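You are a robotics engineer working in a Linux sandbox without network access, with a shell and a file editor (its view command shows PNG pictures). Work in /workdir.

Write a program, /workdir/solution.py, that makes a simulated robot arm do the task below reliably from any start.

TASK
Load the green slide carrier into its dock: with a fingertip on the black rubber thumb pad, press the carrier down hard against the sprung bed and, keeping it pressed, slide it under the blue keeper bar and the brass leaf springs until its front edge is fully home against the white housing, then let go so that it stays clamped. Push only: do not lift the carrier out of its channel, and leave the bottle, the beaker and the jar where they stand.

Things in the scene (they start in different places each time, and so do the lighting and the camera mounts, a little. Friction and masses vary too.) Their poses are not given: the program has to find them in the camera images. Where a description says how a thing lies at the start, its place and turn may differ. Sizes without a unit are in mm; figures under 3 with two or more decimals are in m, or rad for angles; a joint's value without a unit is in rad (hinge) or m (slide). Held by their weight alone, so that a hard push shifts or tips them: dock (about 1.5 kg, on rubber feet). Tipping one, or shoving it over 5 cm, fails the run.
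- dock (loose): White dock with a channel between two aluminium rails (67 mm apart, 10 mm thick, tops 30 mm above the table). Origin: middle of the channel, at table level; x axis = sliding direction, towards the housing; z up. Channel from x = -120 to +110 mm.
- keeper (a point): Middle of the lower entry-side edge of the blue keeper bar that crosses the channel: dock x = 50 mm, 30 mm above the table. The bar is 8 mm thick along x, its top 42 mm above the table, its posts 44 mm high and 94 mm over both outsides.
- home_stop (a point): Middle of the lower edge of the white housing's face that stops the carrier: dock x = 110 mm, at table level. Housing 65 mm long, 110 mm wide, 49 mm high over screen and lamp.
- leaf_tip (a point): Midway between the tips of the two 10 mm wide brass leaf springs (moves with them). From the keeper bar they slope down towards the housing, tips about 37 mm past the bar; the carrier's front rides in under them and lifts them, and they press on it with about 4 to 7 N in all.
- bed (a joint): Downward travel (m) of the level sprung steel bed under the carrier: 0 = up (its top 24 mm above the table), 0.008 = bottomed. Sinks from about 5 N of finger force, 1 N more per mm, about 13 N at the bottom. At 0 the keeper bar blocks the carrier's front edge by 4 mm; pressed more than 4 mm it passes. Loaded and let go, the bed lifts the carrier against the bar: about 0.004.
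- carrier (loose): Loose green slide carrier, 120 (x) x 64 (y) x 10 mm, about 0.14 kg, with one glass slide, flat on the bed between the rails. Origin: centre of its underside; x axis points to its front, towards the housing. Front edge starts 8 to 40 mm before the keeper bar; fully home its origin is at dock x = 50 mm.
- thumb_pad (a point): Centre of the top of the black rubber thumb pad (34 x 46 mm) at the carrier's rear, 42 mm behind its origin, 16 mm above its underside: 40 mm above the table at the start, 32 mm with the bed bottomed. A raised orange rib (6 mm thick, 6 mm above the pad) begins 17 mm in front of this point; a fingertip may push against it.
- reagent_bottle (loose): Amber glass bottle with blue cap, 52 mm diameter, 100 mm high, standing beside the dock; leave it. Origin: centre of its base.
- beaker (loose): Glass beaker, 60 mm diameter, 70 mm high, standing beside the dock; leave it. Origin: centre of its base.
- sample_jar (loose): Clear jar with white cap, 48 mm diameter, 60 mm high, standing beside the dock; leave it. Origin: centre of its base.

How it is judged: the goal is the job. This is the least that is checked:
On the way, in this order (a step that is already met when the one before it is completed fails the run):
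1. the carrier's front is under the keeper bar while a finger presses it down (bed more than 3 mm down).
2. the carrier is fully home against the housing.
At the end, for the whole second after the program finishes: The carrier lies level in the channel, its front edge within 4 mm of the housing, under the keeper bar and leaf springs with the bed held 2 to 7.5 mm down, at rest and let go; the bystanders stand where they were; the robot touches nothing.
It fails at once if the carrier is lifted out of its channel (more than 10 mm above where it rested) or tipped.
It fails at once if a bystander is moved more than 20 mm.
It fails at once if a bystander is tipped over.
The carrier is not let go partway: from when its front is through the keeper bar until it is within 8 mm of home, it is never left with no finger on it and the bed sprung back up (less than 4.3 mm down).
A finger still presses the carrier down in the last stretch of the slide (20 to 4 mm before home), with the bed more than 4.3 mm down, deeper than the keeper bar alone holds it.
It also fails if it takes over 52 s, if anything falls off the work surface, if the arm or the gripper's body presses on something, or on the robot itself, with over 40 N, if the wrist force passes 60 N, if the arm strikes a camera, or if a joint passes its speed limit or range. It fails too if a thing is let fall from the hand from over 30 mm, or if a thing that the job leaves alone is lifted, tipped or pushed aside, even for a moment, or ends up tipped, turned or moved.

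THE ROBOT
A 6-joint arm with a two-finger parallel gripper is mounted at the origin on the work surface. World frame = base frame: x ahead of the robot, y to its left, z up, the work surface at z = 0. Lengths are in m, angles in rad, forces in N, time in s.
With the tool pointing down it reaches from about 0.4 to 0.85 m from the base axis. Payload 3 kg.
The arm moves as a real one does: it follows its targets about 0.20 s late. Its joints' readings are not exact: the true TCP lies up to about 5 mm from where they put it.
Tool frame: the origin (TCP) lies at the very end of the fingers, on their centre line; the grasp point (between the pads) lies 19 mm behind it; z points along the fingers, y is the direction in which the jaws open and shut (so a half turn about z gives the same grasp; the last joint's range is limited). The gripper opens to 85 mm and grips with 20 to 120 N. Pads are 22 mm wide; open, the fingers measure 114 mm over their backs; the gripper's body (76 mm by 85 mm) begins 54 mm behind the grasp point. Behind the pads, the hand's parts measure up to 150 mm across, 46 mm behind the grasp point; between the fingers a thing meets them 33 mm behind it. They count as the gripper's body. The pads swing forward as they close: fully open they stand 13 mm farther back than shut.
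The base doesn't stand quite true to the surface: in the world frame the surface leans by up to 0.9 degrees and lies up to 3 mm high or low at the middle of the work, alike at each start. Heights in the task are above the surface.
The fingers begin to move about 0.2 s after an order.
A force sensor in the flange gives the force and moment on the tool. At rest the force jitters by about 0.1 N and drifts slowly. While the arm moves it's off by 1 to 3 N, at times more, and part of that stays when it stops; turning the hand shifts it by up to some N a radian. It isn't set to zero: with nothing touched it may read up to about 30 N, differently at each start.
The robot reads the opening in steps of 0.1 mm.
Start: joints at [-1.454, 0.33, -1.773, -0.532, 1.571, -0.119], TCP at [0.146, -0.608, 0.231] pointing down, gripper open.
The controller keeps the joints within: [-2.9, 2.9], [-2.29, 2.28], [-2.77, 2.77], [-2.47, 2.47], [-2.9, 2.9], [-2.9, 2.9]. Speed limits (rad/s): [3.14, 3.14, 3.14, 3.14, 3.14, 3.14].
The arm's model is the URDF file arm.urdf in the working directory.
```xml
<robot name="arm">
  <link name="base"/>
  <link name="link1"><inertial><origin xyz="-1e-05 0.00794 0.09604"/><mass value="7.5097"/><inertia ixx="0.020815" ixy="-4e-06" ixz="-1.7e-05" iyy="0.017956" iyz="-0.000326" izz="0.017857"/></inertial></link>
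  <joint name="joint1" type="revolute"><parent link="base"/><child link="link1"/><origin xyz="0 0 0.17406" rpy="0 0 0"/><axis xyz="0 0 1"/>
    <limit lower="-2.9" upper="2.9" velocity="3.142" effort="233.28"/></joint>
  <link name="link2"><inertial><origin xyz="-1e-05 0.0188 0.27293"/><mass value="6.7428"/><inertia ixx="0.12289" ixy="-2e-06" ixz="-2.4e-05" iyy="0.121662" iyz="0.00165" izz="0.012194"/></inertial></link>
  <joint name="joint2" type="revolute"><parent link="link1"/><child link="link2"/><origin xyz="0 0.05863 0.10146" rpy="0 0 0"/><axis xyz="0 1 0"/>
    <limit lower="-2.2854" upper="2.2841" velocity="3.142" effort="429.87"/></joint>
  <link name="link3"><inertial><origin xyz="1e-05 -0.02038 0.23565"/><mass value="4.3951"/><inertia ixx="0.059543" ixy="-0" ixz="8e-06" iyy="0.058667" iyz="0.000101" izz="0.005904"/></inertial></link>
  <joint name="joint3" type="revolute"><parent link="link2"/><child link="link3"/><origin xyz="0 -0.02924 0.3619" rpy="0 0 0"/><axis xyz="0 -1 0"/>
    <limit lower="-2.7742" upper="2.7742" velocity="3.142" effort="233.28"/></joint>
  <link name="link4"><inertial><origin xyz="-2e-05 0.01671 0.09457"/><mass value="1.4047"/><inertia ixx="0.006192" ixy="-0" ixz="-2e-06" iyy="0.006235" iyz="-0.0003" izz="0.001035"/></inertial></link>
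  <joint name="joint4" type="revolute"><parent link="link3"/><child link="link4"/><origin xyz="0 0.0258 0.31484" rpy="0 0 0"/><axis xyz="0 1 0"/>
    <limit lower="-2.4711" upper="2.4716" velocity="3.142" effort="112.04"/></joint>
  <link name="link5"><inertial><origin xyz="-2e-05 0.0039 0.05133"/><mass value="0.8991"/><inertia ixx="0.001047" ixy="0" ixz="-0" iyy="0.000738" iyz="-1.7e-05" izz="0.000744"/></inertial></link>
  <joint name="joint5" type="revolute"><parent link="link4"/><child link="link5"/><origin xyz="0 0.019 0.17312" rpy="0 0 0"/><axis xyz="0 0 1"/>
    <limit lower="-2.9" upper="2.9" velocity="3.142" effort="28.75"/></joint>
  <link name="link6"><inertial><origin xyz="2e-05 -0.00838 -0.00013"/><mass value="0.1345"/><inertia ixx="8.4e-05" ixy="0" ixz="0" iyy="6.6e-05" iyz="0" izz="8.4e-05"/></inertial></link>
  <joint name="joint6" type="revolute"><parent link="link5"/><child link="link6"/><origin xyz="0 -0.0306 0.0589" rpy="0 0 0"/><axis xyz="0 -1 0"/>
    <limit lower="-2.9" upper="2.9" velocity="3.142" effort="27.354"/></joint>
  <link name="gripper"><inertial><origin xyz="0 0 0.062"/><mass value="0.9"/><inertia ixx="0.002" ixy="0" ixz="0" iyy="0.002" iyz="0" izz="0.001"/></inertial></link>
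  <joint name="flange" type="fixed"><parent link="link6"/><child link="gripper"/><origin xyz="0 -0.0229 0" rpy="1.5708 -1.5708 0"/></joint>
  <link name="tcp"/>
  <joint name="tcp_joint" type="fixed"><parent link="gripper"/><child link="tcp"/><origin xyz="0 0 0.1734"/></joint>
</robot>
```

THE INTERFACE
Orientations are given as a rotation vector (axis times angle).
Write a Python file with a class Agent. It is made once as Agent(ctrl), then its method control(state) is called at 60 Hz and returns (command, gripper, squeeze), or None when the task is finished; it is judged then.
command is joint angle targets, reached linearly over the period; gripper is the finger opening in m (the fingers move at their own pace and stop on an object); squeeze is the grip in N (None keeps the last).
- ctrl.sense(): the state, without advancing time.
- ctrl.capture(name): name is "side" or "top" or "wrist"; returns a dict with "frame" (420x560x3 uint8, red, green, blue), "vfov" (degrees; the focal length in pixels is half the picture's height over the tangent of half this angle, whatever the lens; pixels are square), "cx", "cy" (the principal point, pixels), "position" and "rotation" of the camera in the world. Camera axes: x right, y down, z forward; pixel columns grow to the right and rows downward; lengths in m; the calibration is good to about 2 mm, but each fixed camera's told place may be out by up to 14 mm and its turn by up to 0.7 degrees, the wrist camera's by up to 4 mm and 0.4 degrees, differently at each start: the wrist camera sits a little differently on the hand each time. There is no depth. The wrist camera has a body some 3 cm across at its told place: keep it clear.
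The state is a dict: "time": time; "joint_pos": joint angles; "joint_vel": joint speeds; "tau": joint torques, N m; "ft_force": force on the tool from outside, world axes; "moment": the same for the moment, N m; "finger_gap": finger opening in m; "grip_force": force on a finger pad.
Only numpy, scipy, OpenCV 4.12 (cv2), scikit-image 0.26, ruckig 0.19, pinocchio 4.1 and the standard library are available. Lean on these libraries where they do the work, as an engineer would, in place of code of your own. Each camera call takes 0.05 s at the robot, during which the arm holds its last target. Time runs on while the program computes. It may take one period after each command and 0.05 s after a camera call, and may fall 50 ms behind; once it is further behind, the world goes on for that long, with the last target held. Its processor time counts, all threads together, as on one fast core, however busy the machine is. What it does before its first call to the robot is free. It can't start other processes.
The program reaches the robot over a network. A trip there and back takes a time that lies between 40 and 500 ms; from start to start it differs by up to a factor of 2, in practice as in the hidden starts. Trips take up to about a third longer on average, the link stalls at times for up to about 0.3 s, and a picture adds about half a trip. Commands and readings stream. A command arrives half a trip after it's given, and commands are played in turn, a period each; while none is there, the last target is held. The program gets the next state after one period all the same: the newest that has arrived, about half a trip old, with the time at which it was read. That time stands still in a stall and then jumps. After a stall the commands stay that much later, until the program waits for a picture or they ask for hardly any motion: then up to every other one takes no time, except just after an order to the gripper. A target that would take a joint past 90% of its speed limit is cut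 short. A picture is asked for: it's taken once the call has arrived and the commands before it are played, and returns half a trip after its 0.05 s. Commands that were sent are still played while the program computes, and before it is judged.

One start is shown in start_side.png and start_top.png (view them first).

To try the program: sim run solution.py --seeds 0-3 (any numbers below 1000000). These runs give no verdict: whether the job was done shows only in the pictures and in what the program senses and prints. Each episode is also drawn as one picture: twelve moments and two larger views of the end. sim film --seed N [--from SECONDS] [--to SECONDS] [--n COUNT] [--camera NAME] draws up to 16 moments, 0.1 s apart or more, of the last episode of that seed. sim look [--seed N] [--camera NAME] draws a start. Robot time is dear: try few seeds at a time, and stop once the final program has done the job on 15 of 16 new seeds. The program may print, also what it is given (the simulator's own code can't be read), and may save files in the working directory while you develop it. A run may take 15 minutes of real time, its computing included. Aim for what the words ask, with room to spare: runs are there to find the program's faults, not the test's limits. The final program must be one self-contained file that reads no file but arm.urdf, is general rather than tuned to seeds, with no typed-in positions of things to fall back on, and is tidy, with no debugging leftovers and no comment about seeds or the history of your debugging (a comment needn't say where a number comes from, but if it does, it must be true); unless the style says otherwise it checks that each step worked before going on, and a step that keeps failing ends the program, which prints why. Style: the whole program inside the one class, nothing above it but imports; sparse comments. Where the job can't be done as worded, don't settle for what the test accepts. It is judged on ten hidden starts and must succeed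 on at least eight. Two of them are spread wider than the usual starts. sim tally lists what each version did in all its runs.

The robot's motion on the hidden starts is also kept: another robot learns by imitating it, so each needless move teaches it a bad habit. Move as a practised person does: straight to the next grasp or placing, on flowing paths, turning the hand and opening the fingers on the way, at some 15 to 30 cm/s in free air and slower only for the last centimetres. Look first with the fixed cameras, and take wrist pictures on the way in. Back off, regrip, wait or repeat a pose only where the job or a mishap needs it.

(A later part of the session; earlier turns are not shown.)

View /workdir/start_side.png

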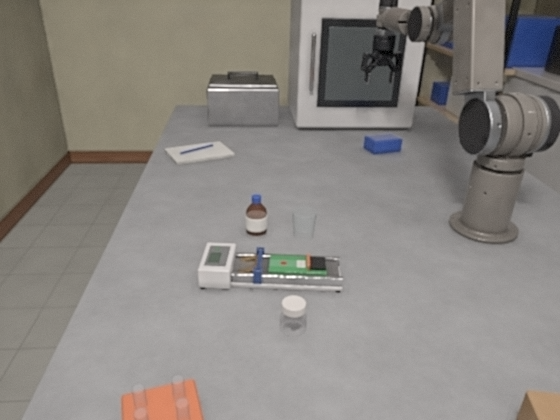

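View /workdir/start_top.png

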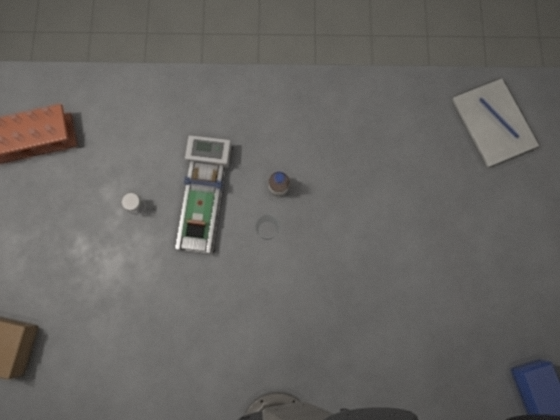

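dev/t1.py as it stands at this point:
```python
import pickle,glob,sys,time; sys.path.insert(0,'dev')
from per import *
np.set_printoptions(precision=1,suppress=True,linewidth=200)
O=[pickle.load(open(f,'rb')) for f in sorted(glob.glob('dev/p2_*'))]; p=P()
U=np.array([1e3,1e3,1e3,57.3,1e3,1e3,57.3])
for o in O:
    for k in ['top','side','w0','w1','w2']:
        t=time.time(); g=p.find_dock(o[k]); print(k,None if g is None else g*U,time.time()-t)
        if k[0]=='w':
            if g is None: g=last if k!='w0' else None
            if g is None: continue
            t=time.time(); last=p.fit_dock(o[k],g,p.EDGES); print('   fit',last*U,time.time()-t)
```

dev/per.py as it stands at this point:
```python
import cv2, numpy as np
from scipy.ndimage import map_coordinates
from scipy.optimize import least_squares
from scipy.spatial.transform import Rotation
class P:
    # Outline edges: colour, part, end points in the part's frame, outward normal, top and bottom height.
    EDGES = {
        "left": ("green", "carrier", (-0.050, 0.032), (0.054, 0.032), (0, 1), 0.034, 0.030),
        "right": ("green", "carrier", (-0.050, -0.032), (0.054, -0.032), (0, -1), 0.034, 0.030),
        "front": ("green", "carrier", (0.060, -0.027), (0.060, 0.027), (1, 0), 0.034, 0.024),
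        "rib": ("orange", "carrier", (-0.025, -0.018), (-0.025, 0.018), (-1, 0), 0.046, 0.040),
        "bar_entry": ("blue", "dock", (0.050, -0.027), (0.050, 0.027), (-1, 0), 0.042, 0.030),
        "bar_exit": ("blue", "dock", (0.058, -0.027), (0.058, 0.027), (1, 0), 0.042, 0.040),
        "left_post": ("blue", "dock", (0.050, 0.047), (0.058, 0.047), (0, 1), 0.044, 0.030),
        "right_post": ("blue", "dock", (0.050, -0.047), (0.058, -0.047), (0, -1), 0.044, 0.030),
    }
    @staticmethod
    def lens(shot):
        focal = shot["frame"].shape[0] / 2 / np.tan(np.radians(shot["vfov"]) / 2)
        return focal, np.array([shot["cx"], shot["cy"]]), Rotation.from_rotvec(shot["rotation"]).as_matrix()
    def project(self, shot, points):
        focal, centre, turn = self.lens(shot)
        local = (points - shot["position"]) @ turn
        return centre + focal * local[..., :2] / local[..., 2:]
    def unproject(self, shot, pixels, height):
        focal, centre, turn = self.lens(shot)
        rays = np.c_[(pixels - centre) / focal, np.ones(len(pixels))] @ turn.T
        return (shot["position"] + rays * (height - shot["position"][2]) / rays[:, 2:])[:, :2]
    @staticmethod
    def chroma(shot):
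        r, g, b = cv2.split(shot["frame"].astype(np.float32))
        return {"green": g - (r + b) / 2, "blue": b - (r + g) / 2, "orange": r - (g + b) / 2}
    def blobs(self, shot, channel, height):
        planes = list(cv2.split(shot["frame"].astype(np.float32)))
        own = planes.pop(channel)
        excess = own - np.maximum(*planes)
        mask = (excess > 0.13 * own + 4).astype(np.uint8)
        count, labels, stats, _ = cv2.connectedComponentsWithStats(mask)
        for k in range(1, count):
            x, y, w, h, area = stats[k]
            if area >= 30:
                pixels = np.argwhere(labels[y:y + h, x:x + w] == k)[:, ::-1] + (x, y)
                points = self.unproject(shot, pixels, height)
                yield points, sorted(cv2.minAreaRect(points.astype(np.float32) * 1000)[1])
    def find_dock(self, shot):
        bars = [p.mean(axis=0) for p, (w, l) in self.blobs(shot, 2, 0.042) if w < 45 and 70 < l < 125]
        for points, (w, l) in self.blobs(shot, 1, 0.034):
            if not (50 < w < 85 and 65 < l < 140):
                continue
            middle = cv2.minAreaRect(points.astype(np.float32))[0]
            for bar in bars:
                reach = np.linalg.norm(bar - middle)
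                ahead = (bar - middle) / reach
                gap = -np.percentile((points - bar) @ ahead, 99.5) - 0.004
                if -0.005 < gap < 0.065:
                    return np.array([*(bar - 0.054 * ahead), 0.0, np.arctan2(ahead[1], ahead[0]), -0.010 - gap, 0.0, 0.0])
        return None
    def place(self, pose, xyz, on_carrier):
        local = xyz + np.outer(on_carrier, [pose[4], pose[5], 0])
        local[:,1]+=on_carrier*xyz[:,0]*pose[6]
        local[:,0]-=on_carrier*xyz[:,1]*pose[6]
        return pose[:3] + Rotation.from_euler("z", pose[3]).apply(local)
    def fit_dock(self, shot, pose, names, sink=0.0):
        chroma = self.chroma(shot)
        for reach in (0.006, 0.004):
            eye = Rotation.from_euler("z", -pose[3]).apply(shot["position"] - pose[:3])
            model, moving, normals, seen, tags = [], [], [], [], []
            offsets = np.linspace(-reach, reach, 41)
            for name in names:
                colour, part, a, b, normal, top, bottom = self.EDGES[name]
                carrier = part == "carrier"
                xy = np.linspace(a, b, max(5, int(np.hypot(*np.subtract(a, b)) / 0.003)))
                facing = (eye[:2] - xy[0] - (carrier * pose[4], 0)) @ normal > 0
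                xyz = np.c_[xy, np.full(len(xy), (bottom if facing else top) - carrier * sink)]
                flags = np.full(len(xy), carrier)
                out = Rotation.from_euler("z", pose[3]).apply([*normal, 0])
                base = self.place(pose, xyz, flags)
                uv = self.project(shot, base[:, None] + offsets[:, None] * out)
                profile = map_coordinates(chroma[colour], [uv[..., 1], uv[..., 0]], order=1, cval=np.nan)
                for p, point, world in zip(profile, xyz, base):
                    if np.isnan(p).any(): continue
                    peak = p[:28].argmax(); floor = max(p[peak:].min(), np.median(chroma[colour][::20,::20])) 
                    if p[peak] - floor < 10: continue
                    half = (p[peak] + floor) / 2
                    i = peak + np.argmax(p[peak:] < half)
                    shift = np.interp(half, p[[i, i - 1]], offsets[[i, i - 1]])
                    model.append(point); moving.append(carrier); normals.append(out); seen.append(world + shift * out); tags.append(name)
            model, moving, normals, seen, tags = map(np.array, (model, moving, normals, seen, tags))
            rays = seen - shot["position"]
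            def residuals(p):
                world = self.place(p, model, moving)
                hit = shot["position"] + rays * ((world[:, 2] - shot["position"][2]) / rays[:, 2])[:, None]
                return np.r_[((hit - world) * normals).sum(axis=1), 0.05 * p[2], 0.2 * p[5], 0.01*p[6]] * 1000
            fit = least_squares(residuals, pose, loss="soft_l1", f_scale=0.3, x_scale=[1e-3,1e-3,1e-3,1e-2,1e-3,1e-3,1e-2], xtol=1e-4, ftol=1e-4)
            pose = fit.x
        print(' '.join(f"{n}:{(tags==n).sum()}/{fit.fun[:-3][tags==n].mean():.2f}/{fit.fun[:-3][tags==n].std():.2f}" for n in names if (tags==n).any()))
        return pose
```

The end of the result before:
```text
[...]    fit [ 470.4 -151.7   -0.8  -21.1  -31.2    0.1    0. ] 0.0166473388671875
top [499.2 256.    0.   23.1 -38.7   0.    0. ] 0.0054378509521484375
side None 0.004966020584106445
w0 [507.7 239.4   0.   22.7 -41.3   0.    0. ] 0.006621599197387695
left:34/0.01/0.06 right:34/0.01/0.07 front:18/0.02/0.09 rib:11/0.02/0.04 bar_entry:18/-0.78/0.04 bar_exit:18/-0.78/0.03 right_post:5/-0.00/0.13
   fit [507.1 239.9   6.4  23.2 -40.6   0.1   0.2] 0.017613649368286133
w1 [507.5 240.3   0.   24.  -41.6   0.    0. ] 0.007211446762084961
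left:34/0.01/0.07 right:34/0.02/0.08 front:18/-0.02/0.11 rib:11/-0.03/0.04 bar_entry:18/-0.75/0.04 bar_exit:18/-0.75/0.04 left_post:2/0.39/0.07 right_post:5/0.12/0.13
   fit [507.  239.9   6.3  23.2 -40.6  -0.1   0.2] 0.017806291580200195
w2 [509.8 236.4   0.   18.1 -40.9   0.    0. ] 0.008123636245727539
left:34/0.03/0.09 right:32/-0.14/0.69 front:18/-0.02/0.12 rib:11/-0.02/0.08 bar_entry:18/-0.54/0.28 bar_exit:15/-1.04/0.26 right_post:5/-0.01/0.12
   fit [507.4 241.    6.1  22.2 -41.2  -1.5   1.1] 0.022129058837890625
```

```bash
cd /workdir; python - <<'E'
s=open('dev/per.py').read()
a=s.index('    def blobs'); b=s.index('    def place')
s=s[:a]+'''    @staticmethod
    def dominant(shot, channel):
        planes = list(cv2.split(shot["frame"].astype(np.float32)))
        own = planes.pop(channel)
        return own - np.maximum(*planes) > 0.11 * own + 4
    def find_dock(self, shot):
        blue = self.unproject(shot, np.argwhere(self.dominant(shot, 2))[:, ::-1], 0.042)
        _, labels, stats, _ = cv2.connectedComponentsWithStats(self.dominant(shot, 1).astype(np.uint8))
        for label in 1 + np.argsort(-stats[1:, cv2.CC_STAT_AREA])[:5]:
            green = self.unproject(shot, np.argwhere(labels == label)[:, ::-1], 0.034)
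            middle, size, angle = cv2.minAreaRect(green.astype(np.float32))
            if not (0.050 < min(size) < 0.085 and 0.070 < max(size) < 0.140):
                continue
            axis = np.radians(angle + 90 * (size[1] > size[0]))
            for yaw in (axis, axis + np.pi):
                ahead, left = np.array([[np.cos(yaw), np.sin(yaw)], [-np.sin(yaw), np.cos(yaw)]])
                front = middle + ahead * max(size) / 2
                along, across = (blue - front) @ ahead, (blue - front) @ left
                bar = (abs(across) < 0.030) & (along > -0.005) & (along < 0.075)
                if bar.sum() >= 15 and np.ptp(across[bar]) > 0.035:
                    gap = np.median(along[bar]) - 0.004
                    return np.array([*(front + (gap - 0.050) * ahead), 0, np.arctan2(ahead[1], ahead[0]), -0.010 - gap, 0, 0])
        return None
'''+s[b:]
s=s.replace('''        "bar_exit": ("blue", "dock", (0.058, -0.027), (0.058, 0.027), (1, 0), 0.042, 0.040),\n''','')
open('dev/per.py','w').write(s)
E
python dev/t1.py; for s in $(seq 10 39); do sim look --seed $s --camera top; done | tail -1
cat > dev/t2.py <<'E'
import pickle,glob,sys,time; sys.path.insert(0,'dev')
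from per import *
np.set_printoptions(precision=1,suppress=True,linewidth=200)
o=pickle.load(open('dev/p2_7299.pkl','rb'))['top']; p=P()
U=np.array([1e3,1e3,1e3,57.3,1e3,1e3,57.3]); T=[]
for i in range(8,38):
    o['frame']=cv2.imread(f'pics/look_{i}.png')[...,::-1].copy(); g=p.find_dock(o); print(i,None if g is None else g*U)
    im=o['frame'][...,::-1].copy()
    if g is not None:
        for q in p.project(o,p.place(g,np.array([[-.042,0,.04],[.06,0,.034],[.054,.047,.04],[.054,-.047,.04]]),np.array([1,1,0,0]))): cv2.circle(im,tuple(q.round().astype(int)),2,(0,255,255),-1)
    T.append(im[80:330,120:420])
cv2.imwrite('m.png',np.vstack([np.hstack(T[i:i+6]) for i in range(0,30,6)]))
E
python dev/t2.py
```

View /workdir/m.png

```text
top [ 498.9 -128.4    0.     4.   -41.3    0.     0. ] 0.010015726089477539
side [ 495.4 -127.4    0.     5.1  -41.7    0.     0. ] 0.007561445236206055
w0 [ 500.7 -117.8    0.     4.4  -46.1    0.     0. ] 0.007364988327026367
left:34/0.11/0.07 right:34/0.12/0.10 front:18/-0.16/0.08 rib:11/-0.33/0.06 bar_entry:14/0.00/0.06 right_post:5/-0.00/0.12
   fit [ 502.7 -117.8    3.2    4.3  -48.4    0.     0.1] 0.02559804916381836
w1 [ 500.7 -117.8    0.     4.4  -46.1    0.     0. ] 0.008373737335205078
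left:34/0.11/0.05 right:34/0.12/0.10 front:18/-0.17/0.09 rib:11/-0.36/0.07 bar_entry:15/0.00/0.05 right_post:5/0.00/0.12
   fit [ 502.6 -117.9    3.2    4.4  -48.3    0.2   -0. ] 0.01835489273071289
w2 None 0.010875940322875977
left:34/0.10/0.04 right:34/0.09/0.17 front:18/-0.14/0.08 rib:11/-0.28/0.09 bar_entry:6/0.00/0.05 right_post:5/-0.00/0.08
   fit [ 503.4 -117.7    2.6    4.4  -48.9    0.     0. ] 0.016986608505249023
top [ 482.6 -149.2    0.   -20.7  -26.7    0.     0. ] 0.006422519683837891
side [ 490.3 -108.2    0.   -20.9  -27.7    0.     0. ] 0.0059354305267333984
w0 [ 470.2 -151.7    0.   -21.1  -29.9    0.     0. ] 0.006836652755737305
left:34/0.08/0.11 right:34/0.09/0.13 front:18/-0.15/0.14 rib:11/-0.24/0.07 bar_entry:18/0.00/0.04 left_post:5/0.09/0.11 right_post:5/0.10/0.14
   fit [ 470.7 -152.    -0.4  -21.1  -31.5    0.1   -0. ] 0.019765138626098633
w1 [ 470.2 -151.6    0.   -21.1  -30.     0.     0. ] 0.00842905044555664
left:34/0.10/0.12 right:34/0.11/0.13 front:18/-0.17/0.15 rib:11/-0.29/0.08 bar_entry:18/0.00/0.05 left_post:5/0.05/0.10 right_post:5/0.07/0.16
   fit [ 470.7 -152.    -0.2  -21.1  -31.5    0.2   -0.1] 0.02030038833618164
w2 [ 470.3 -151.6    0.   -21.   -30.2    0.     0. ] 0.00866842269897461
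left:29/0.10/0.10 right:34/0.08/0.08 front:18/-0.16/0.15 rib:8/-1.02/0.86 bar_entry:18/0.00/0.04 left_post:5/0.06/0.07 right_post:5/0.07/0.11
   fit [ 470.8 -151.9   -0.7  -21.   -31.7    0.1   -0. ] 0.01782512664794922
top [498.5 256.    0.   23.4 -35.6   0.    0. ] 0.007670164108276367
side [507.4 238.5   0.   22.7 -32.8   0.    0. ] 0.007349252700805664
w0 [507.5 239.8   0.   23.3 -40.5   0.    0. ] 0.008919954299926758
left:34/-0.00/0.06 right:34/0.00/0.07 front:18/0.00/0.09 rib:11/0.00/0.04 bar_entry:18/0.00/0.03 right_post:5/0.00/0.15
   fit [507.8 240.2   6.5  23.2 -41.3   0.1   0.2] 0.022307395935058594
w1 [507.4 239.7   0.   23.4 -40.4   0.    0. ] 0.007747650146484375
left:34/0.01/0.07 right:34/0.01/0.08 front:18/-0.03/0.11 rib:11/-0.04/0.04 bar_entry:18/0.00/0.05 left_post:1/0.44/0.00 right_post:5/0.06/0.13
   fit [507.8 240.1   6.4  23.2 -41.4   0.1   0.1] 0.019381999969482422
w2 [509.4 236.5   0.   23.8 -40.7   0.    0. ] 0.00943613052368164
left:34/0.02/0.08 right:33/-0.08/0.75 front:18/-0.04/0.13 rib:11/-0.05/0.07 bar_entry:18/0.00/0.05 right_post:5/0.00/0.09
   fit [508.3 240.4   6.1  23.2 -41.7   0.1   0.1] 0.02210259437561035
picture: /workdir/pics/look_37.png
8 [603.4  53.2   0.  -22.5 -31.    0.    0. ]
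9 [550.4  -3.5   0.  -29.8 -42.3   0.    0. ]
10 None
11 None
12 None
13 None
14 [550.6  44.2   0.  -15.3 -28.1   0.    0. ]
15 None
16 [505.2  36.    0.  -24.7 -14.7   0.    0. ]
17 None
18 [560.3 -31.6   0.   -2.4 -35.9   0.    0. ]
19 None
20 None
21 None
22 [551.8 -42.9   0.   -2.5 -30.6   0.    0. ]
23 None
24 [502.9 -15.9   0.    8.1 -20.9   0.    0. ]
25 None
26 None
27 [524.1 -55.4   0.  -19.9 -42.8   0.    0. ]
28 [497.5 -76.9   0.    2.7 -24.1   0.    0. ]
29 [525.5 -44.7   0.    2.5 -24.8   0.    0. ]
30 None
31 [557.9 128.3   0.  -16.5 -27.    0.    0. ]
32 None
33 None
34 None
35 [573.4 161.4   0.    9.6 -36.5   0.    0. ]
36 None
37 None
```

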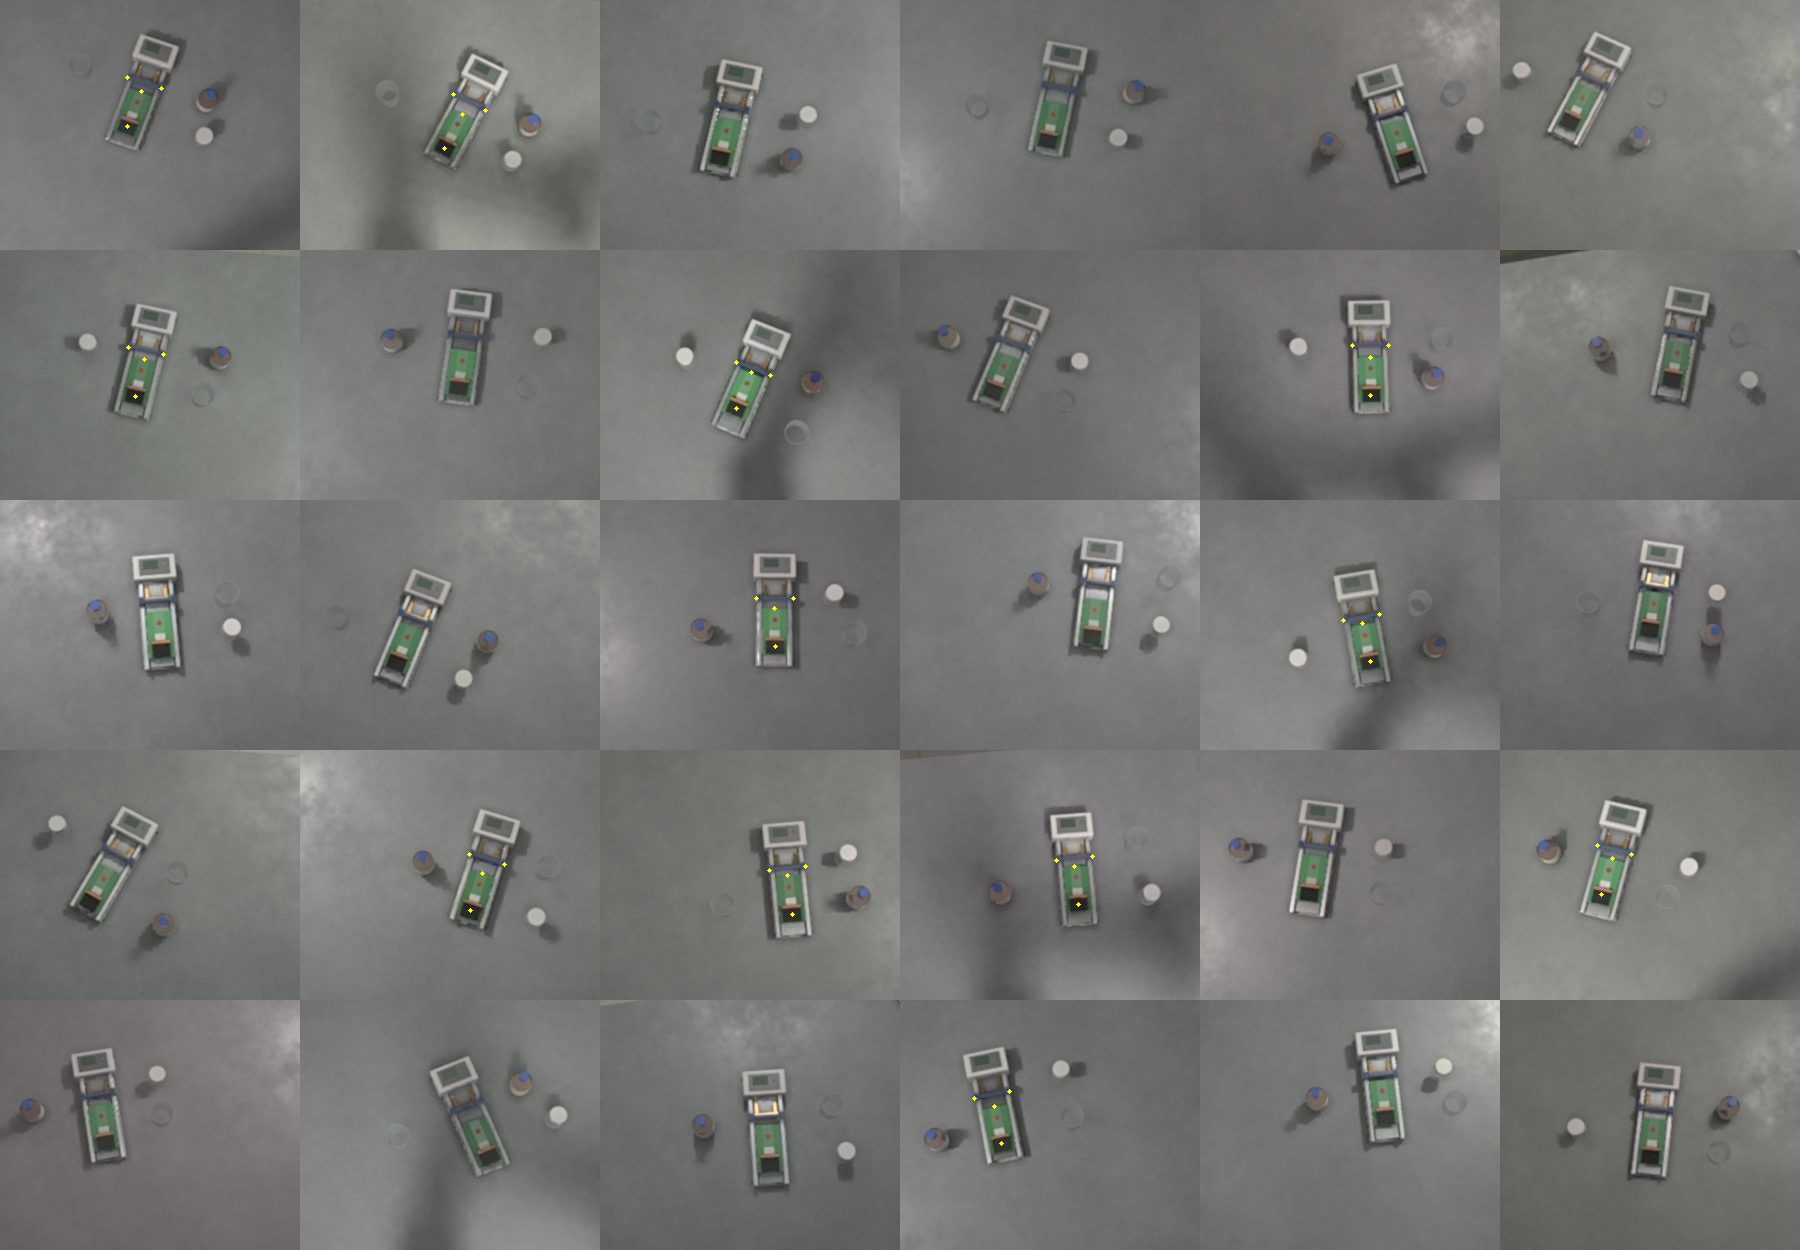

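```bash
cd /workdir; python - <<'E'
s=open('dev/per.py').read()
a=s.index('    @staticmethod\n    def chroma'); b=s.index('    def place')
s=s[:a]+'''    @staticmethod
    def chroma(shot):
        frame = shot["frame"].astype(np.float32)
        sample = frame[::8, ::8].reshape(-1, 3) + 1
        tint = np.median(sample / sample.mean(axis=1, keepdims=True), axis=0)
        r, g, b = cv2.split(frame * (110 / tint / np.median(sample)).astype(np.float32))
        return {"green": g - np.maximum(r, b), "blue": b - (r + g) / 2, "orange": r - (g + b) / 2}
    def sample(self, shot, image, points):
        pixels = self.project(shot, points)
        return map_coordinates(image, [pixels[..., 1], pixels[..., 0]], order=1)
    def find_dock(self, shot):
        chroma = self.chroma(shot)
        smooth = cv2.blur(chroma["green"], (3, 3))
        mask = smooth > max(6, 0.35 * smooth.max())
        _, labels, stats, _ = cv2.connectedComponentsWithStats(mask.astype(np.uint8))
        gaps = np.arange(-0.002, 0.065, 0.001)
        along, across = np.meshgrid(gaps + 0.004, np.linspace(-0.040, 0.040, 21))
        best, best_blue = None, 6
        for label in 1 + np.argsort(-stats[1:, cv2.CC_STAT_AREA])[:3]:
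            green = self.unproject(shot, np.argwhere(labels == label)[:, ::-1], 0.034)
            middle, size, angle = cv2.minAreaRect(green.astype(np.float32))
            if not (0.050 < min(size) < 0.085 and 0.070 < max(size) < 0.145):
                continue
            axis = np.radians(angle + 90 * (size[1] > size[0]))
            for yaw in (axis, axis + np.pi):
                ahead, left = np.array([[np.cos(yaw), np.sin(yaw), 0], [-np.sin(yaw), np.cos(yaw), 0]])
                front = np.array([*middle, 0.042]) + ahead * max(size) / 2
                strip = front + along[..., None] * ahead + across[..., None] * left
                blue = gaussian_filter1d(np.median(self.sample(shot, chroma["blue"], strip), axis=0), 2)
                print('   ',np.round(size,3),round(float(smooth.max())),round(float(blue.max()),1),end='')
                if blue.max() > best_blue:
                    gap, best_blue = gaps[blue.argmax()], blue.max()
                    origin = front + (gap - 0.050) * ahead
                    best = np.array([*origin[:2], 0, np.arctan2(ahead[1], ahead[0]), -0.010 - gap, 0, 0])
        return best
'''+s[b:]
s=s.replace('import map_coordinates','import map_coordinates, gaussian_filter1d')
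open('dev/per.py','w').write(s)
E
python dev/t1.py; python dev/t2.py
```

View /workdir/m.png

```text
    [0.1 0.1] 41 17.5    [0.1 0.1] 41 0.8top [ 499.5 -128.1    0.     4.3  -42.     0.     0. ] 0.010337352752685547
    [0.1 0.1] 34 0.3    [0.1 0.1] 34 18.3side [ 497.  -132.4    0.    -5.3  -41.     0.     0. ] 0.006592273712158203
    [0.1 0.1] 35 28.8    [0.1 0.1] 35 0.2w0 [ 501.6 -117.4    0.     4.4  -47.     0.     0. ] 0.009013891220092773
left:34/0.10/0.07 right:34/0.11/0.10 front:18/-0.14/0.09 rib:11/-0.26/0.06 bar_entry:14/0.00/0.06 right_post:5/-0.00/0.11
   fit [ 502.7 -117.8    3.4    4.3  -48.3   -0.1    0.1] 0.020581960678100586
    [0.1 0.1] 35 29.0    [0.1 0.1] 35 0.2w1 [ 500.7 -117.5    0.     4.4  -46.     0.     0. ] 0.010065555572509766
left:34/0.11/0.06 right:34/0.11/0.10 front:18/-0.16/0.09 rib:11/-0.31/0.08 bar_entry:15/0.00/0.05 right_post:5/0.00/0.12
   fit [ 502.6 -117.9    3.4    4.4  -48.3    0.1   -0. ] 0.021198511123657227
    [0.1 0.1] 35 0.3    [0.1 0.1] 35 0.6w2 None 0.011201143264770508
left:34/0.09/0.04 right:34/0.09/0.17 front:18/-0.13/0.08 rib:11/-0.25/0.09 bar_entry:6/0.00/0.05 right_post:5/0.00/0.08
   fit [ 503.4 -117.7    2.7    4.4  -48.8   -0.    -0. ] 0.0183255672454834
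    [0.1 0.1] 36 1.1    [0.1 0.1] 36 15.5top [ 481.7 -148.9    0.   -21.3  -26.     0.     0. ] 0.008229494094848633
    [0.1 0.1] 25 1.4    [0.1 0.1] 25 19.8side [ 490.3 -110.4    0.   -21.8  -27.     0.     0. ] 0.007248640060424805
    [0.1 0.1] 33 0.9    [0.1 0.1] 33 29.9w0 [ 470.2 -151.5    0.   -21.1  -30.     0.     0. ] 0.0077512264251708984
left:34/0.08/0.12 right:34/0.09/0.15 front:18/-0.14/0.17 rib:11/-0.19/0.08 bar_entry:18/0.00/0.04 left_post:5/0.02/0.11 right_post:5/0.03/0.15
   fit [ 470.7 -152.    -0.1  -21.1  -31.4    0.1   -0.1] 0.019632339477539062
    [0.1 0.1] 33 0.8    [0.1 0.1] 33 30.0w1 [ 470.2 -151.6    0.   -21.3  -30.     0.     0. ] 0.008875608444213867
left:34/0.11/0.13 right:34/0.12/0.15 front:18/-0.17/0.18 rib:11/-0.25/0.08 bar_entry:18/0.00/0.03 left_post:5/-0.02/0.09 right_post:5/-0.02/0.16
   fit [ 470.7 -152.     0.1  -21.   -31.4    0.2   -0.1] 0.02121877670288086
    [0.1 0.1] 34 0.7    [0.1 0.1] 34 31.5w2 [ 470.3 -151.4    0.   -21.1  -30.     0.     0. ] 0.010043621063232422
left:29/0.11/0.10 right:34/0.09/0.10 front:18/-0.17/0.17 rib:8/-0.94/0.81 bar_entry:18/0.00/0.03 left_post:5/0.03/0.05 right_post:5/0.04/0.11
   fit [ 470.8 -151.8   -0.6  -21.   -31.7    0.1   -0. ] 0.020116806030273438
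    [0.1 0.1] 46 30.1    [0.1 0.1] 46 0.7top [498.7 256.2   0.   23.3 -37.    0.    0. ] 0.007640361785888672
    [0.1 0.1] 40 32.0    [0.1 0.1] 40 0.6side [506.8 238.    0.   22.8 -34.    0.    0. ] 0.007793903350830078
    [0.1 0.1] 34 34.0    [0.1 0.1] 34 1.8w0 [507.  239.9   0.   23.4 -40.    0.    0. ] 0.010408639907836914
left:34/-0.01/0.07 right:34/-0.01/0.09 front:18/0.02/0.10 rib:11/0.03/0.05 bar_entry:18/0.00/0.03 right_post:5/0.00/0.14
   fit [507.7 240.2   6.7  23.2 -41.3  -0.    0.2] 0.02100849151611328
    [0.1 0.1] 34 33.8    [0.1 0.1] 34 1.7w1 [507.  239.6   0.   23.3 -40.    0.    0. ] 0.009844064712524414
left:34/0.00/0.07 right:34/0.00/0.09 front:18/-0.01/0.12 rib:11/-0.02/0.06 bar_entry:18/-0.00/0.05 left_post:1/0.33/0.00 right_post:5/0.05/0.11
   fit [507.7 240.2   6.5  23.2 -41.3   0.    0.1] 0.021071434020996094
    [0.1 0.1] 36 34.4    [0.1 0.1] 36 1.2w2 [506.3 240.7   0.   29.  -37.    0.    0. ] 0.011132240295410156
left:34/0.04/0.06 right:32/0.16/0.75 front:18/-0.06/0.13 rib:11/-0.08/0.07 bar_entry:17/0.00/0.05 right_post:4/0.02/0.45
   fit [505.  247.7   6.5  23.3 -41.6  -7.8   0.1] 0.025164365768432617
    [0.1 0.1] 33 2.2    [0.1 0.1] 33 23.88 [603.2  53.7   0.  -21.9 -30.    0.    0. ]
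    [0.1 0.1] 32 0.7    [0.1 0.1] 32 20.89 [551.   -4.    0.  -30.4 -43.    0.    0. ]
    [0.1 0.1] 37 0.5    [0.1 0.1] 37 15.410 [533.9  81.1   0.  -14.9 -35.    0.    0. ]
    [0.1 0.1] 31 0.6    [0.1 0.1] 31 16.511 [583.8   9.4   0.  -13.6 -44.    0.    0. ]
    [0.1 0.1] 38 16.3    [0.1 0.1] 38 6.412 [509.6 -98.    0.   14.9 -26.    0.    0. ]
    [0.1 0.1] 26 4.1    [0.1 0.1] 26 14.013 [620.3 196.5   0.  -28.2 -29.    0.    0. ]
    [0.1 0.1] 30 0.8    [0.1 0.1] 30 19.314 [550.3  44.5   0.  -15.6 -27.    0.    0. ]
    [0.1 0.1] 38 0.4    [0.1 0.1] 38 15.215 [586.8 -12.3   0.  -10.  -39.    0.    0. ]
    [0.1 0.1] 45 5.1    [0.1 0.1] 45 22.716 [505.4  36.3   0.  -25.3 -16.    0.    0. ]
    [0.1 0.1] 29 0.5    [0.1 0.1] 29 13.617 [575.5 137.5   0.  -24.  -36.    0.    0. ]
    [0.1 0.1] 46 0.6    [0.1 0.1] 46 18.818 [558.8 -32.6   0.   -2.4 -32.    0.    0. ]
    [0.1 0.1] 27 2.3    [0.1 0.1] 27 19.419 [594.6 -50.4   0.  -13.1 -28.    0.    0. ]
    [0.1 0.1] 44 11.0    [0.1 0.1] 44 0.620 [545.   -1.    0.    2.2 -29.    0.    0. ]
    [0.1 0.1] 35 4.8    [0.1 0.1] 35 13.621 [506.6 135.5   0.  -23.7 -23.    0.    0. ]
    [0.1 0.1] 43 0.7    [0.1 0.1] 43 21.322 [552.1 -41.6   0.   -2.7 -31.    0.    0. ]
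    [0.1 0.1] 31 -0.2    [0.1 0.1] 31 10.023 [588.8 -98.5   0.   -9.9 -45.    0.    0. ]
    [0.1 0.1] 37 21.6    [0.1 0.1] 37 2.024 [502.7 -15.9   0.    7.7 -21.    0.    0. ]
    [0.1 0.1] 37 0.3    [0.1 0.1] 37 6.325 [581.   13.1   0.  -11.7 -12.    0.    0. ]
    [0.1 0.1] 29 0.4    [0.1 0.1] 29 13.726 [548.9 133.3   0.  -31.4 -45.    0.    0. ]
    [0.1 0.1] 35 0.4    [0.1 0.1] 35 19.827 [525.6 -55.9   0.  -19.6 -43.    0.    0. ]
    [0.1 0.1] 28 21.2    [0.1 0.1] 28 1.428 [497.6 -77.    0.    2.5 -24.    0.    0. ]
    [0.1 0.1] 36 19.8    [0.1 0.1] 36 0.329 [525.2 -44.8   0.    1.8 -24.    0.    0. ]
    [0.1 0.1] 38 0.2    [0.1 0.1] 38 17.730 [563.6 116.6   0.  -10.  -25.    0.    0. ]
    [0.1 0.1] 42 1.2    [0.1 0.1] 42 25.931 [558.2 128.5   0.  -16.3 -29.    0.    0. ]
    [0.1 0.1] 35 16.4    [0.1 0.1] 35 2.132 [571.4 147.7   0.    7.7 -31.    0.    0. ]
    [0.1 0.1] 21 11.6    [0.1 0.1] 21 0.433 [535.  -44.    0.   18.7 -45.    0.    0. ]
    [0.1 0.1] 32 7.4    [0.1 0.1] 32 3.134 [498.5 -22.6   0.    1.6 -20.    0.    0. ]
    [0.1 0.1] 39 20.4    [0.1 0.1] 39 -0.235 [573.1 161.5   0.   10.7 -36.    0.    0. ]
    [0.1 0.1] 33 18.3    [0.1 0.1] 33 0.636 [615.6 -66.9   0.    3.3 -16.    0.    0. ]
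    [0.1 0.1] 31 6.3    [0.1 0.1] 31 14.737 [524.2  14.6   0.   -8.8 -28.    0.    0. ]
```

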